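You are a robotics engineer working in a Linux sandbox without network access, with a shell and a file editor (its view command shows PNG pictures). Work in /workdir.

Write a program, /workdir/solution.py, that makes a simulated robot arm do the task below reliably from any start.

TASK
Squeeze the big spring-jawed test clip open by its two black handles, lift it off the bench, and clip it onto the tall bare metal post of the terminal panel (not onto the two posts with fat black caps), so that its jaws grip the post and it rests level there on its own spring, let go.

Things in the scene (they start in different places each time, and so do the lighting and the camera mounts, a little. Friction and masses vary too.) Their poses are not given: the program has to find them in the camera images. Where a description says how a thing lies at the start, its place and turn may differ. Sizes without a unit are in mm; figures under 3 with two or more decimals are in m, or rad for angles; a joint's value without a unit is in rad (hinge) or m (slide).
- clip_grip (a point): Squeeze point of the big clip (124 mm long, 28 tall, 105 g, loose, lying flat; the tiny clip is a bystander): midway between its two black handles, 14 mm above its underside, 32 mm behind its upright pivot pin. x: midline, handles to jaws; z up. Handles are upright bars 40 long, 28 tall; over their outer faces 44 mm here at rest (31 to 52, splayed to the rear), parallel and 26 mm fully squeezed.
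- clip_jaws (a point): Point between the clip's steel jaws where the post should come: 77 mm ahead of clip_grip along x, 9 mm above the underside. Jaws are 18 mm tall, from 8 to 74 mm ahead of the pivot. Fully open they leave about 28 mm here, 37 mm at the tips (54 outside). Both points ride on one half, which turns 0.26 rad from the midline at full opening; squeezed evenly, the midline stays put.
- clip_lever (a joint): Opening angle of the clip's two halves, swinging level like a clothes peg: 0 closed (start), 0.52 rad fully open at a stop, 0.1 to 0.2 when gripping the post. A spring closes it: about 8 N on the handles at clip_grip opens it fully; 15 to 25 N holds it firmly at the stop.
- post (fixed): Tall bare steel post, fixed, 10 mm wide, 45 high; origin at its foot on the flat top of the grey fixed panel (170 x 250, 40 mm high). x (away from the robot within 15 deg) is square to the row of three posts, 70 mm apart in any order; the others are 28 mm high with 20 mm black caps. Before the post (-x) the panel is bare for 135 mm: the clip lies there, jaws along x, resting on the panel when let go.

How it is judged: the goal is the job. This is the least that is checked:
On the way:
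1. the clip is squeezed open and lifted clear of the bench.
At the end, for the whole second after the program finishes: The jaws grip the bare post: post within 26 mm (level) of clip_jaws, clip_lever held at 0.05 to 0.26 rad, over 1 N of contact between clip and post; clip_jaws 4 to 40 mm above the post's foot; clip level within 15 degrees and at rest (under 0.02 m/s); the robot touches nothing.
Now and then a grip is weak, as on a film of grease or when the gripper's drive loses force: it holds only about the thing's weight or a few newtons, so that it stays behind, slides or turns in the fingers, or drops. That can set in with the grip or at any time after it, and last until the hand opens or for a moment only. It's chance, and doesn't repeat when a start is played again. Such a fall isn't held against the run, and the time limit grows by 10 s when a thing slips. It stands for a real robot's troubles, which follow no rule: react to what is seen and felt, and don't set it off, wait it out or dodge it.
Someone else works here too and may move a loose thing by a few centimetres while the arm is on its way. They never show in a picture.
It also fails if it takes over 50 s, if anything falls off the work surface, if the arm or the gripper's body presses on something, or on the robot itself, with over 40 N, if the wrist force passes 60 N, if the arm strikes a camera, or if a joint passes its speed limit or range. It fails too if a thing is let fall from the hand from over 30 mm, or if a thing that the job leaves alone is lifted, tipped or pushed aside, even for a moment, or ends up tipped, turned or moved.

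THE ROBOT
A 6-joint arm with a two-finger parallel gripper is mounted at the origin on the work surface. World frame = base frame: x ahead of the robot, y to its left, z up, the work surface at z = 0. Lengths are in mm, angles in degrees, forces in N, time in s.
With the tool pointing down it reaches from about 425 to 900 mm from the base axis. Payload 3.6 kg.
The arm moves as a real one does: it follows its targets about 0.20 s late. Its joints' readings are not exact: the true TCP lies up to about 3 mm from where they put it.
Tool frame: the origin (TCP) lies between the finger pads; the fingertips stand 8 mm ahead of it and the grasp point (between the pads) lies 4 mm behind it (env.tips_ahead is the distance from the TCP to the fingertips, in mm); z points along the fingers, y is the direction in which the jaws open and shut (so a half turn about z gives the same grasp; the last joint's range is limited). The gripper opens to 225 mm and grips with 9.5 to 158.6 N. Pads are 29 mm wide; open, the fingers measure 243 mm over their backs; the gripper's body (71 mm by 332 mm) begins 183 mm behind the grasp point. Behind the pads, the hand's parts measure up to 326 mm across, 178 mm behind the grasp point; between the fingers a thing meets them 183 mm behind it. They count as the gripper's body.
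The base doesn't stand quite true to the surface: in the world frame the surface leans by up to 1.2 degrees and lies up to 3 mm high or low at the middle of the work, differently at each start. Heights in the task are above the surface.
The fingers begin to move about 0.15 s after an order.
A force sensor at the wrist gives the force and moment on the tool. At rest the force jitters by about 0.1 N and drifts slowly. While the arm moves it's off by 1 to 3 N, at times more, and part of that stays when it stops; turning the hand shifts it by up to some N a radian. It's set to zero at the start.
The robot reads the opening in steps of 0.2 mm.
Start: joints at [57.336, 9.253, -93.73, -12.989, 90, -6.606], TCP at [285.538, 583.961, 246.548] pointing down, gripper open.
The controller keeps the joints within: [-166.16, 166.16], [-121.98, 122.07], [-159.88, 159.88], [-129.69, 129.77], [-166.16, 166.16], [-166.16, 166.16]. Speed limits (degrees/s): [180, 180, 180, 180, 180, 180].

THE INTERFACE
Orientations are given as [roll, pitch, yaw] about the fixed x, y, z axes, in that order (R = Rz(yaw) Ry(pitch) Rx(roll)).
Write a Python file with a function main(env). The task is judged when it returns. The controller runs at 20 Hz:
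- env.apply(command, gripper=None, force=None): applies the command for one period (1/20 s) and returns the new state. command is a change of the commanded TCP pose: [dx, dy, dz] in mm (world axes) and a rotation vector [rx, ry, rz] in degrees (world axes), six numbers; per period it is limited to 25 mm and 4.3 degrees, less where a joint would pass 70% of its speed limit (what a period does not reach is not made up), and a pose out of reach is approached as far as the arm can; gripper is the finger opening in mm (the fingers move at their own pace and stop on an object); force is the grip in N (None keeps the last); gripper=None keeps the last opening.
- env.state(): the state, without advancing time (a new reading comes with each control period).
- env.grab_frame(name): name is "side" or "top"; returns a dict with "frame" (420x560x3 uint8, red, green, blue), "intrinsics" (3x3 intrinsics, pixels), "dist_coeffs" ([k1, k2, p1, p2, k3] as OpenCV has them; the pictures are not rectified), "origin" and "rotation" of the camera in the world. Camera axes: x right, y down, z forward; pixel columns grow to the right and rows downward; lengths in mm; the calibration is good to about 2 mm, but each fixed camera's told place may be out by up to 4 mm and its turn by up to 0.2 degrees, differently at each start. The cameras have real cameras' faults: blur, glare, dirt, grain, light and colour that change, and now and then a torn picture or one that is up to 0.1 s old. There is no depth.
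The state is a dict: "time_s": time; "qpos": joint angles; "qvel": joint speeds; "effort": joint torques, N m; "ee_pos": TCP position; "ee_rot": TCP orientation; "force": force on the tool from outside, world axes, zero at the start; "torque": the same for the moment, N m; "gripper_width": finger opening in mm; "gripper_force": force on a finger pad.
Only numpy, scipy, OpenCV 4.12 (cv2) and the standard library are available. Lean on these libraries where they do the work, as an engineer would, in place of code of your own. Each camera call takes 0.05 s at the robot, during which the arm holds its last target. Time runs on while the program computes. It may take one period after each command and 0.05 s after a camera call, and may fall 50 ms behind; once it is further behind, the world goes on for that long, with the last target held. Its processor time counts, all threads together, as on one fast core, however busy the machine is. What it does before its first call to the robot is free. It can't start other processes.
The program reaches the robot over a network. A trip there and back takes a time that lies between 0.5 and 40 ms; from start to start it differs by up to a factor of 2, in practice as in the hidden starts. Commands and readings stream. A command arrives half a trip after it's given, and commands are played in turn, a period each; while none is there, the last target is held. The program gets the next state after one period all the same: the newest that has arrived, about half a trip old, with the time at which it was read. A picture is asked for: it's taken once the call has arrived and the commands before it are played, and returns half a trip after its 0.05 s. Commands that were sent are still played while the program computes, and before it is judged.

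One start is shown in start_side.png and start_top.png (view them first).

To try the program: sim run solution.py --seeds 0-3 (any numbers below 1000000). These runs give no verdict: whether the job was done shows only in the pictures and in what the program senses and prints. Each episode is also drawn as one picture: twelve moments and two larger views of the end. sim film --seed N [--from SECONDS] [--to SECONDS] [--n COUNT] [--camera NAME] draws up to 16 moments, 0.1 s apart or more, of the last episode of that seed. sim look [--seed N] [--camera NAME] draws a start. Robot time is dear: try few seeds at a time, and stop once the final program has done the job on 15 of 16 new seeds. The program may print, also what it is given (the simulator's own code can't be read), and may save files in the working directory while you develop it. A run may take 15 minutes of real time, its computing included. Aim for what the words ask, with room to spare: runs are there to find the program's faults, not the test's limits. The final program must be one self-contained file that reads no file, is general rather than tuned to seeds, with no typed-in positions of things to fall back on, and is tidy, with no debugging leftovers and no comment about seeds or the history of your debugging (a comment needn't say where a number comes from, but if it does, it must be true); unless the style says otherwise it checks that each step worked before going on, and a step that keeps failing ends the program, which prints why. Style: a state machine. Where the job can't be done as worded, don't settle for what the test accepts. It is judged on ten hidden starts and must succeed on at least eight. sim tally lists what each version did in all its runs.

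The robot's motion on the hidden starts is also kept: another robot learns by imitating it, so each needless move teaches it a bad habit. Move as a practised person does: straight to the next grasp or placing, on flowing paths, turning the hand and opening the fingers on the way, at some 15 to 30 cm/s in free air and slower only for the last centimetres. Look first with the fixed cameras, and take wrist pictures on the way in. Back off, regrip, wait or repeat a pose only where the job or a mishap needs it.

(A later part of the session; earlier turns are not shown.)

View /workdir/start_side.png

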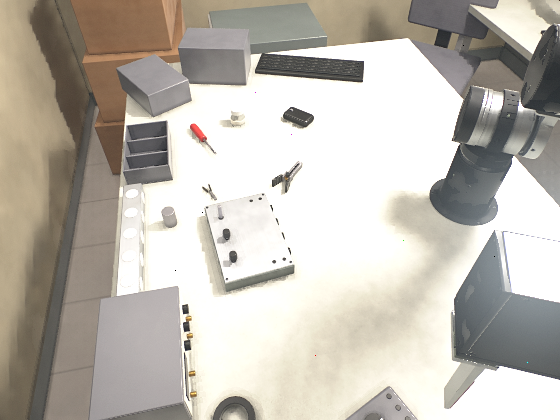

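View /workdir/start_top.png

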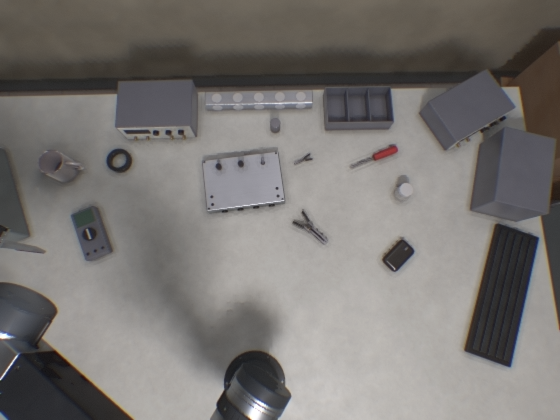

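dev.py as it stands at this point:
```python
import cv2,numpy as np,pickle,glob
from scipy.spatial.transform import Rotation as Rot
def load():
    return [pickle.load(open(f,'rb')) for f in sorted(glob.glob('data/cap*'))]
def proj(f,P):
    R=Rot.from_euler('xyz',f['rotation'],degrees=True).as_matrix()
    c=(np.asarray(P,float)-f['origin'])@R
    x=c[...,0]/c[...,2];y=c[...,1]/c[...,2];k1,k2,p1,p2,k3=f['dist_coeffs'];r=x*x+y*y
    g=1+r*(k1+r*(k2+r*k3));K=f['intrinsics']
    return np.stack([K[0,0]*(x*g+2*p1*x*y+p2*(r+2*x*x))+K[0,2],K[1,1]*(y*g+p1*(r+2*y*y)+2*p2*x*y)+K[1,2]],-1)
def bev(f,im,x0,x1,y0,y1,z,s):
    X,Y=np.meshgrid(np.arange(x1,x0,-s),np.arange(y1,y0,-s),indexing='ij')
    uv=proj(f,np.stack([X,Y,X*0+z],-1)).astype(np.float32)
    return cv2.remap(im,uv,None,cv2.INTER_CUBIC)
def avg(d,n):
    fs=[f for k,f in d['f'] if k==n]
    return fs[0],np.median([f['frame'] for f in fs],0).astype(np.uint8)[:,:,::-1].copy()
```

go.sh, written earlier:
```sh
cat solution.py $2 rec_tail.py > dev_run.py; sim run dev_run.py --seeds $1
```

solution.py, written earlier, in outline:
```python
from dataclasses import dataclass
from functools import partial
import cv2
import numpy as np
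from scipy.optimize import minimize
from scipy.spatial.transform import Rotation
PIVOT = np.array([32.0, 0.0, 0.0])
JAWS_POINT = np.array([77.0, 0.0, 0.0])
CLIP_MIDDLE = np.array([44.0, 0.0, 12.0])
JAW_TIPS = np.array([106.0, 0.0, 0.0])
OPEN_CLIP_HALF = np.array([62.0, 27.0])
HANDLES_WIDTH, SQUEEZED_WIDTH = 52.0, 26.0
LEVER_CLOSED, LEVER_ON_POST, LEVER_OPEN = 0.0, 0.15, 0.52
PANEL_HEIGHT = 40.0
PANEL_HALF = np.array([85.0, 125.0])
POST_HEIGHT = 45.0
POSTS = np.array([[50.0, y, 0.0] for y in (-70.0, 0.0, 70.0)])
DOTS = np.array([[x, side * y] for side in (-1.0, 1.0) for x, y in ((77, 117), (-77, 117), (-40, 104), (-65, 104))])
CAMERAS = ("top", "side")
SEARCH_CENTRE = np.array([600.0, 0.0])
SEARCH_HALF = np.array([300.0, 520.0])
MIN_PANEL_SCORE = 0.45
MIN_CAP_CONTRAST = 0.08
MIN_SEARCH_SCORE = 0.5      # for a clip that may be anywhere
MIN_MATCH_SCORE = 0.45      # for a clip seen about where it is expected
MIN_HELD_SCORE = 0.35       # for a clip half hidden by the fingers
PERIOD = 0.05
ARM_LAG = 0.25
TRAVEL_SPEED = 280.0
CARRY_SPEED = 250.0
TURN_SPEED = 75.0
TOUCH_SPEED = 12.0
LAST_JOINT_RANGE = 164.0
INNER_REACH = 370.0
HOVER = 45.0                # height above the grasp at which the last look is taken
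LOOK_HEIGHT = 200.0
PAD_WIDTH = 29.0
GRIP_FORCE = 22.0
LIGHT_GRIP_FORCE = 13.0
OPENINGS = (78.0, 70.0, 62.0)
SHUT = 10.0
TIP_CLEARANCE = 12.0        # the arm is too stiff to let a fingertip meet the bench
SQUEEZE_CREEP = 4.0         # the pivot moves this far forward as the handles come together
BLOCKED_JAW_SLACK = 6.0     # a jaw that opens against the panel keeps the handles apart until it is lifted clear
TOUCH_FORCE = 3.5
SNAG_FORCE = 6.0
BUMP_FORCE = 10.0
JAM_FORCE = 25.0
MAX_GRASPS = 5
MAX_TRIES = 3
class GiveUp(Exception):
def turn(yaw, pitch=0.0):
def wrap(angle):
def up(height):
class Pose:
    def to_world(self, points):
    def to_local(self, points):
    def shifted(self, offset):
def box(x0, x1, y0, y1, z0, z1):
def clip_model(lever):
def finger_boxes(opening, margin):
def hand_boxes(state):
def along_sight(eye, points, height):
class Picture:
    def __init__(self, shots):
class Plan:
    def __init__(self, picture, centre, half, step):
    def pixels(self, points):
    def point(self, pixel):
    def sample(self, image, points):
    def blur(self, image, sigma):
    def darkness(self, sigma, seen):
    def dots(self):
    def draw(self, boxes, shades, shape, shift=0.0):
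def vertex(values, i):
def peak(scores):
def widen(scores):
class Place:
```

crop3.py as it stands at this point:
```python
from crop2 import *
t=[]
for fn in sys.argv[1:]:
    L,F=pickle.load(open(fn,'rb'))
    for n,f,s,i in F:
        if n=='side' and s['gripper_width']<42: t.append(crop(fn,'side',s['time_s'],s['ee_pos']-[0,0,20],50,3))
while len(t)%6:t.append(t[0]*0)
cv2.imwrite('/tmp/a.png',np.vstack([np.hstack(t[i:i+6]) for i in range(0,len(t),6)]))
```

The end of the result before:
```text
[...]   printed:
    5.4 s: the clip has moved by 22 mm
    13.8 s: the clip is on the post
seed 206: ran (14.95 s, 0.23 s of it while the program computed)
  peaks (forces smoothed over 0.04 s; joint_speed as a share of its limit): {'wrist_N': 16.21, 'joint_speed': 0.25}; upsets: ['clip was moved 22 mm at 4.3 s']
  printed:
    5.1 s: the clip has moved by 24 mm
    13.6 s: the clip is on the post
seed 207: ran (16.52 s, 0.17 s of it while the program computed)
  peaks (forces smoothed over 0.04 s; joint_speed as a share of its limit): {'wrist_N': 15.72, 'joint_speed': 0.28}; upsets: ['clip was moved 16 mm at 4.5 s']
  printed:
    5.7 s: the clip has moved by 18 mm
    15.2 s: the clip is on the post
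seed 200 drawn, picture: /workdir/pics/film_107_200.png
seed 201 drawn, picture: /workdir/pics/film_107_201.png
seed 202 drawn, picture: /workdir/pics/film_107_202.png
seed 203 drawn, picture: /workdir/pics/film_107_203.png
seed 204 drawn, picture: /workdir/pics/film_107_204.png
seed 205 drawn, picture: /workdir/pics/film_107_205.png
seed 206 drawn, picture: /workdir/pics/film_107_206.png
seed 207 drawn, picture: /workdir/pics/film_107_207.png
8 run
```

```bash
cd /workdir; sim run solution.py --seeds 208-215 | grep -v drawn; python3 - <<'E'
import cv2,glob,numpy as np
t=[]
for s in range(200,216):
    im=cv2.imread(sorted(glob.glob('pics/film_*_%d.png'%s))[-1])[675:,600:][190:370,170:390]
    im=np.clip(im/np.percentile(im,90)*220,0,255).astype(np.uint8)
    im=cv2.resize(im,None,fx=2.4,fy=2.4,interpolation=cv2.INTER_CUBIC);cv2.putText(im,str(s),(5,22),0,.8,(0,0,255),2);t.append(im)
cv2.imwrite('/tmp/a.png',np.vstack([np.hstack(t[i:i+4]) for i in range(0,16,4)]))
E
```

View /tmp/a.png

```text
seed 208: ran (14.18 s, 0.22 s of it while the program computed)
  peaks (forces smoothed over 0.04 s; joint_speed as a share of its limit): {'wrist_N': 19.63, 'joint_speed': 0.2}
  printed:
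    12.9 s: the clip is on the post
seed 209: ran (14.34 s, 0.23 s of it while the program computed)
  peaks (forces smoothed over 0.04 s; joint_speed as a share of its limit): {'wrist_N': 18.51, 'joint_speed': 0.18}
  printed:
    13.0 s: the clip is on the post
seed 210: ran (15.04 s, 0.21 s of it while the program computed)
  peaks (forces smoothed over 0.04 s; joint_speed as a share of its limit): {'wrist_N': 15.69, 'joint_speed': 0.36}; upsets: ['clip was moved 23 mm at 4.4 s']
  printed:
    5.3 s: the clip has moved by 24 mm
    13.7 s: the clip is on the post
seed 211: ran (15.63 s, 0.21 s of it while the program computed)
  peaks (forces smoothed over 0.04 s; joint_speed as a share of its limit): {'wrist_N': 18.26, 'joint_speed': 0.28}; upsets: ['clip was moved 22 mm at 4.7 s']
  printed:
    5.4 s: the clip has moved by 23 mm
    14.3 s: the clip is on the post
seed 212: ran (14.58 s, 0.22 s of it while the program computed)
  peaks (forces smoothed over 0.04 s; joint_speed as a share of its limit): {'wrist_N': 18.48, 'joint_speed': 0.49}
  printed:
    13.3 s: the clip is on the post
seed 213: ran (15.27 s, 0.23 s of it while the program computed)
  peaks (forces smoothed over 0.04 s; joint_speed as a share of its limit): {'wrist_N': 18.53, 'joint_speed': 0.44}
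  printed:
    13.9 s: the clip is on the post
seed 214: ran (15.24 s, 0.24 s of it while the program computed)
  peaks (forces smoothed over 0.04 s; joint_speed as a share of its limit): {'wrist_N': 19.82, 'joint_speed': 0.34}; upsets: ['clip was moved 24 mm at 4.4 s']
  printed:
    5.3 s: the clip has moved by 26 mm
    13.9 s: the clip is on the post
seed 215: ran (14.49 s, 0.19 s of it while the program computed)
  peaks (forces smoothed over 0.04 s; joint_speed as a share of its limit): {'wrist_N': 13.89, 'joint_speed': 0.23}; upsets: ['clip was moved 25 mm at 4.0 s']
  printed:
    5.2 s: the clip has moved by 25 mm
    13.2 s: the clip is on the post
8 run
```

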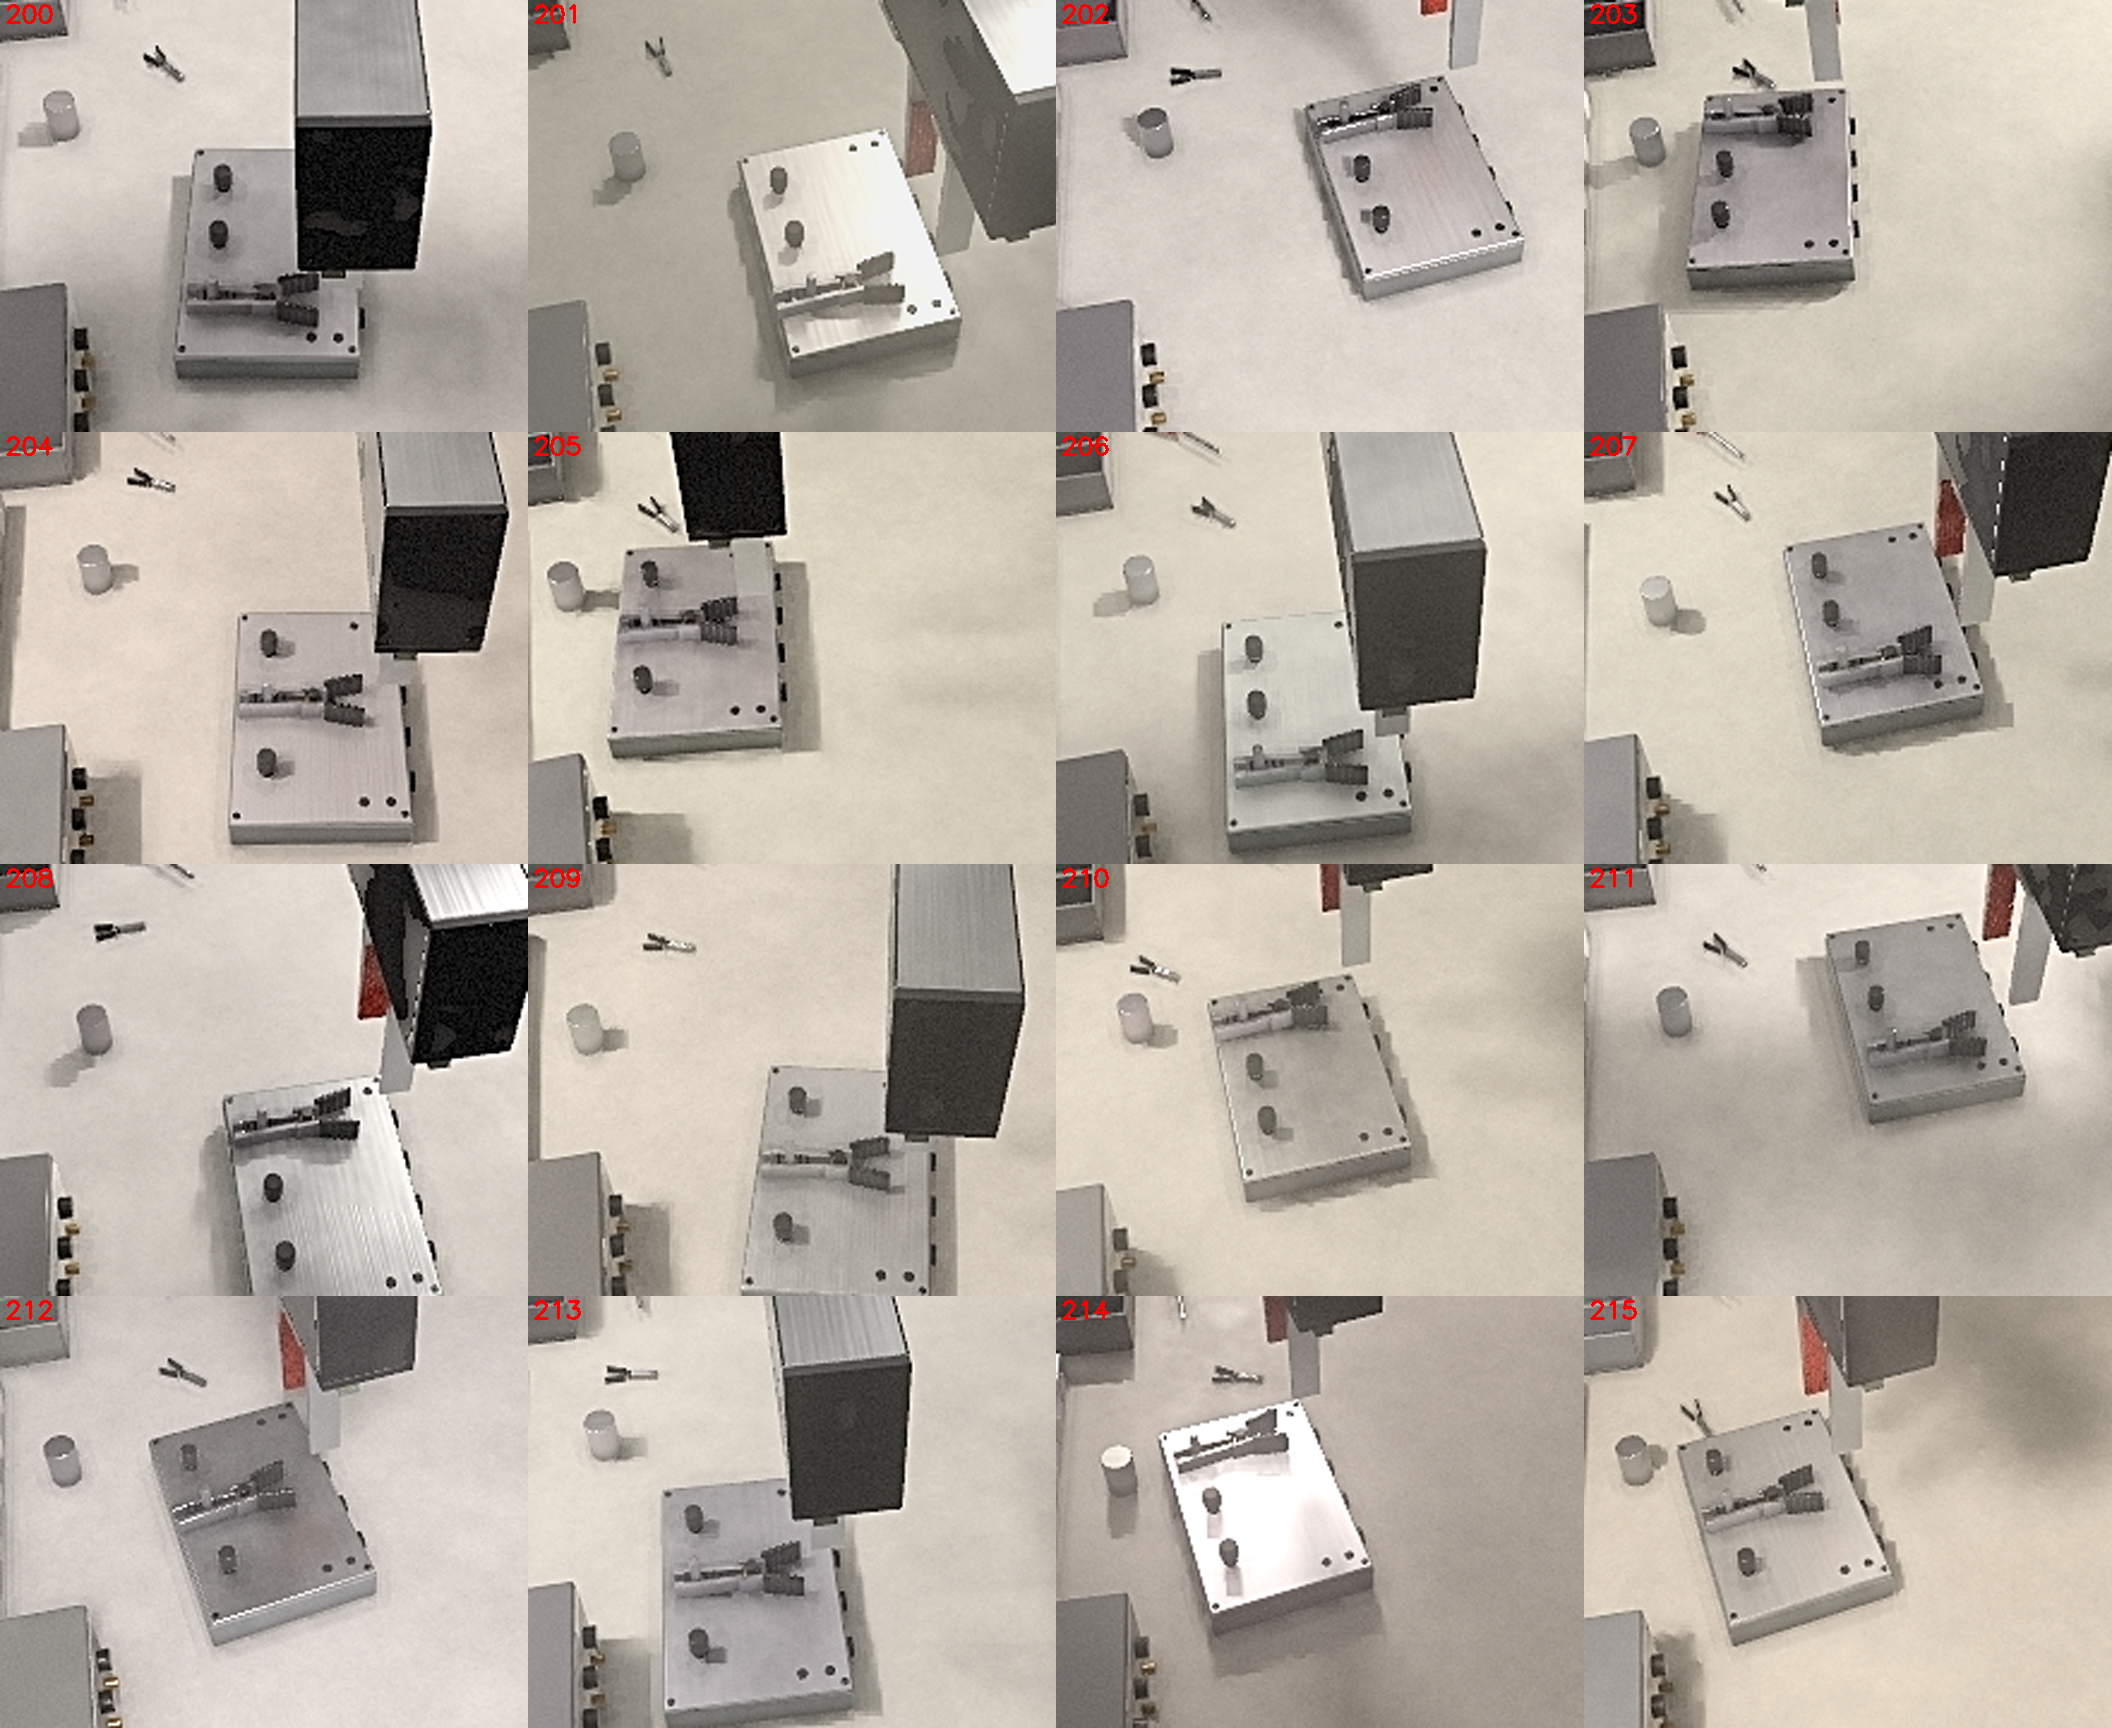

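```bash
cd /workdir; cat > t9.py <<'E'
from dev import *
import solution as S, collections
d=load()[0]
class Mock:
    tips_ahead=8.
    def __init__(s,mode):
        s.st=dict(d['state']);s.p=np.append(s.st['ee_pos'],s.st['ee_rot'][2]);s.q=collections.deque([s.p.copy()]*4);s.w=225.;s.mode=mode;s.k=None;s.big=np.zeros(2);s.i=0
    def state(s): return s.st
    def grab_frame(s,n): return [f for m,f in d['f'] if m==n][0]
    def apply(s,c,gripper=None,force=None):
        s.big=np.maximum(s.big,[np.linalg.norm(c[:3]),abs(c[5])]);s.p=s.p+[*c[:3],c[5]];s.q.append(s.p);a=s.q.popleft()
        if s.k is not None: s.k+=1
        ev=s.k is not None and 35<=s.k<60
        lo=dict(drop=0 if ev else 26,shift=33 if ev else 26,weak=45 if s.k is None or s.k<30 else 26).get(s.mode,26)
        s.w=np.clip(max(gripper,lo),s.w-7,s.w+7)
        if s.k is None and s.w<46: s.k=0
        F=np.array([0,-12. if s.mode=='bump' and s.k is not None and 35<=s.k<45 else 0,0])
        s.st=dict(s.st,time_s=s.st['time_s']+.05,ee_pos=a[:3],ee_rot=np.array([180,0,S.wrap(a[3])]),gripper_width=s.w,gripper_force=force*(s.w<27),force=F);return s.st
S.MAX_GRASPS=2
for m in ('drop','shift','bump','weak'):
    print('--',m);e=Mock(m);S.main(e);print('largest step',e.big.round(1))
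E
python3 t9.py; python3 - <<'E'
import cv2,glob,numpy as np
t=[]
for s in range(200,216):
    im=cv2.imread(sorted(glob.glob('/workdir/pics/film_*_%d.png'%s))[-1],0)
    a,b=im[:225,:300][40:150,60:200].astype(float),im[450:675,900:][40:150,60:200].astype(float)
    a*=190/np.median(a);b*=190/np.median(b)
    t.append(cv2.resize(np.clip(np.dstack([b,b,a]),0,255).astype(np.uint8),None,fx=3.4,fy=3.4,interpolation=cv2.INTER_CUBIC))
cv2.imwrite('/tmp/a.png',np.vstack([np.hstack(t[i:i+4]) for i in range(0,16,4)]))
E
sim tally solution.py; grep -nE "DEV|seed|open\(" solution.py
```

View /tmp/a.png

```text
-- drop
7.5 s: the clip has slipped out of the fingers
18.5 s: as low as is safe without feeling the panel
19.9 s: the clip can't be seen on the post
Giving up: the clip isn't on the post after 2 tries to pick it up
largest step [15.8  3.8]
-- shift
7.7 s: the clip has shifted in the fingers
19.2 s: as low as is safe without feeling the panel
20.6 s: the clip can't be seen on the post
Giving up: the clip isn't on the post after 2 tries to pick it up
largest step [15.8  3.8]
-- bump
7.8 s: the clip has shifted in the fingers
19.0 s: as low as is safe without feeling the panel
20.4 s: the clip can't be seen on the post
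Giving up: the clip isn't on the post after 2 tries to pick it up
largest step [15.8  3.8]
-- weak
6.5 s: the handles aren't firmly squeezed: the fingers stand at 45 mm
14.1 s: as low as is safe without feeling the panel
15.5 s: the clip can't be seen on the post
Giving up: the clip isn't on the post after 2 tries to pick it up
largest step [15.8  3.8]
versions 1-5: 62 runs
version 6, dev_run.py: 4 runs, on seeds 0-3; peak wrist force 18 N, highest fall 36 mm, largest shift of a thing to be left alone 0 mm
version 7, dev_run.py: 4 runs, on seeds 0-3; peak wrist force 21 N, highest fall 27 mm, largest shift of a thing to be left alone 0 mm
version 8, dev_run.py: 4 runs, on seeds 4-7; peak wrist force 43 N, highest fall 30 mm, largest shift of a thing to be left alone 25 mm
version 9, dev_run.py: 4 runs, on seeds 7-10; peak wrist force 39 N, highest fall 27 mm, largest shift of a thing to be left alone 0 mm
version 10, dev_run.py: 2 runs, on seeds 12-13; peak wrist force 27 N, highest fall 0 mm, largest shift of a thing to be left alone 0 mm
version 11, dev_run.py: 4 runs, on seeds 14-17; peak wrist force 25 N, highest fall 0 mm, largest shift of a thing to be left alone 0 mm
version 12, dev_run.py: 8 runs, on seeds 20-27; peak wrist force 20 N, highest fall 0 mm, largest shift of a thing to be left alone 0 mm
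version 13, dev_run.py: 1 runs, on seeds 22; peak wrist force 19 N, highest fall 0 mm, largest shift of a thing to be left alone 0 mm
version 14, dev_run.py: 1 runs, on seeds 22; peak wrist force 19 N, highest fall 0 mm, largest shift of a thing to be left alone 0 mm
version 15, dev_run.py: 1 runs, on seeds 6; peak wrist force 17 N, highest fall 0 mm, largest shift of a thing to be left alone 0 mm
version 16, dev_run.py: 4 runs, on seeds 28-31; peak wrist force 25 N, highest fall 4 mm, largest shift of a thing to be left alone 0 mm
version 17, solution.py as it stands: 16 runs, on seeds 200-215; peak wrist force 20 N, highest fall 0 mm, largest shift of a thing to be left alone 0 mm
```

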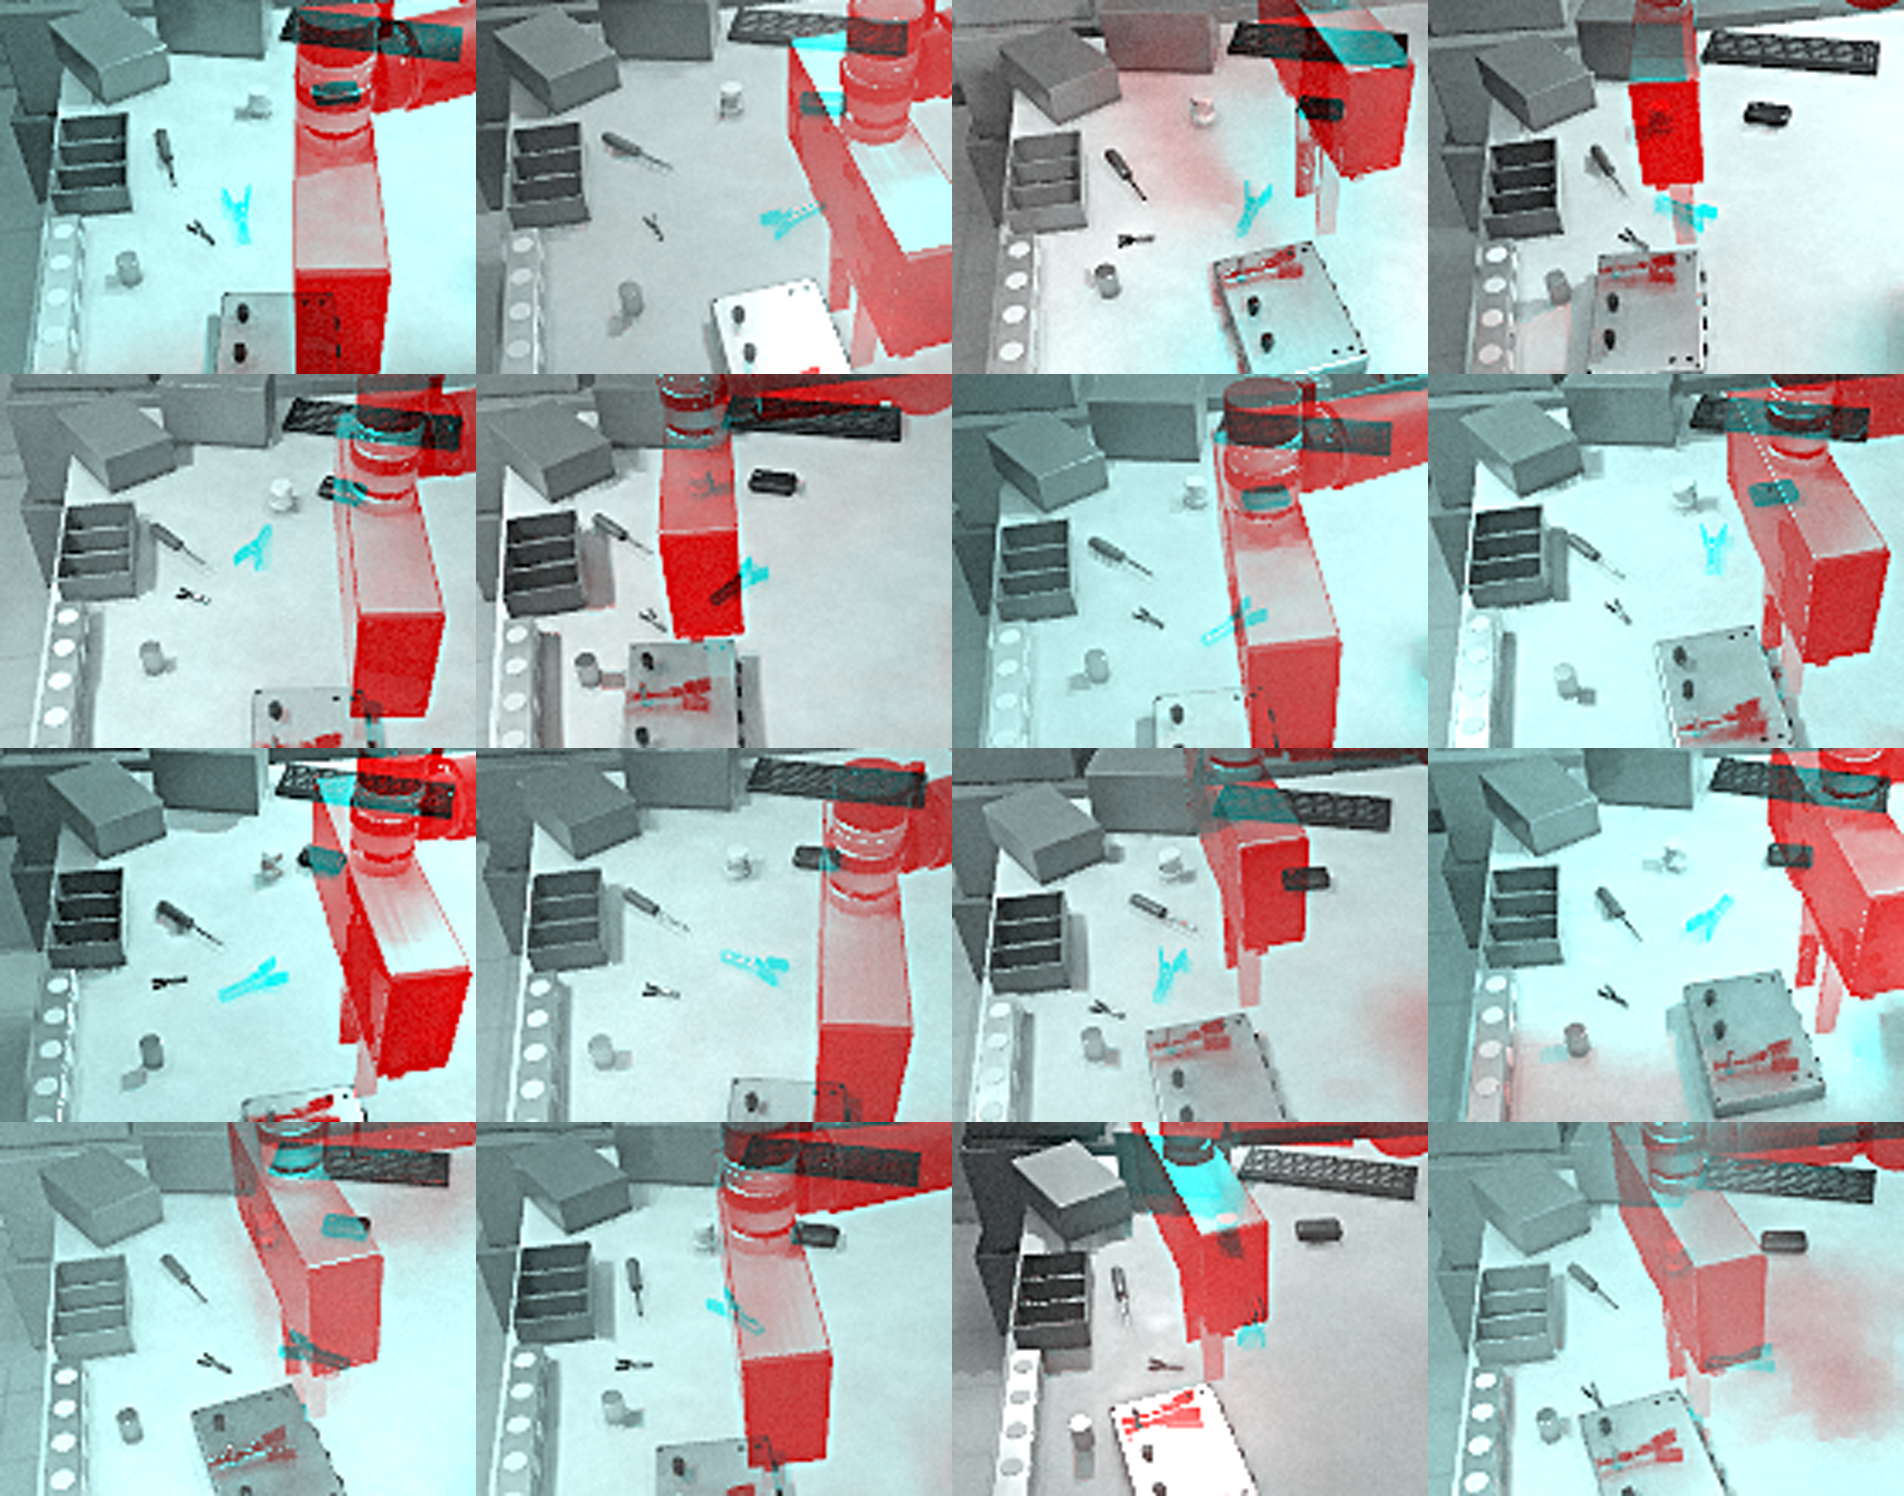

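```bash
cd /workdir; python3 - <<'E'
import pickle,glob,cv2,numpy as np
t=[]
for fn in ('21019504648','21019370084','21019461187','21019498324'):
    L,F=pickle.load(open('logs/%s.pkl'%fn,'rb'));S=[f for n,f,s,i in F if n=='side']
    a,b=[cv2.cvtColor(f['frame'],cv2.COLOR_RGB2GRAY)[90:240,150:320].astype(float) for f in (S[0],S[-1])]
    a*=190/np.median(a);b*=190/np.median(b)
    t.append(cv2.resize(np.clip(np.dstack([b,b,a]),0,255).astype(np.uint8),None,fx=3,fy=3,interpolation=cv2.INTER_CUBIC))
cv2.imwrite('/tmp/a.png',np.hstack(t))
E
mkdir -p dev && mv cap.py crop*.py dev.py dev_run.py ed.py ex*.py go.sh i?.py inj.py mom.py peak.py percep.py rec_tail.py show.py solution_dev.py t?.py data logs dev/; rm -rf __pycache__; ls
```

View /tmp/a.png

```text
dev
pics
solution.py
start_side.png
start_top.png
```

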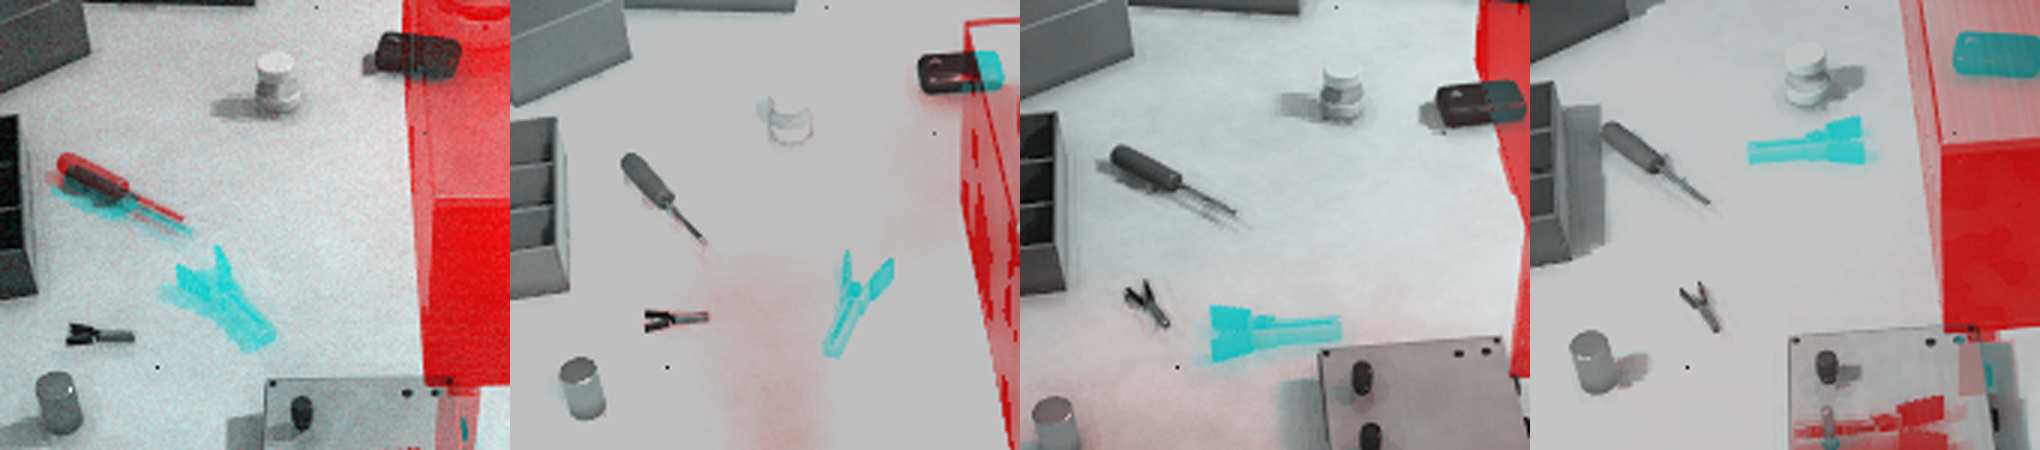

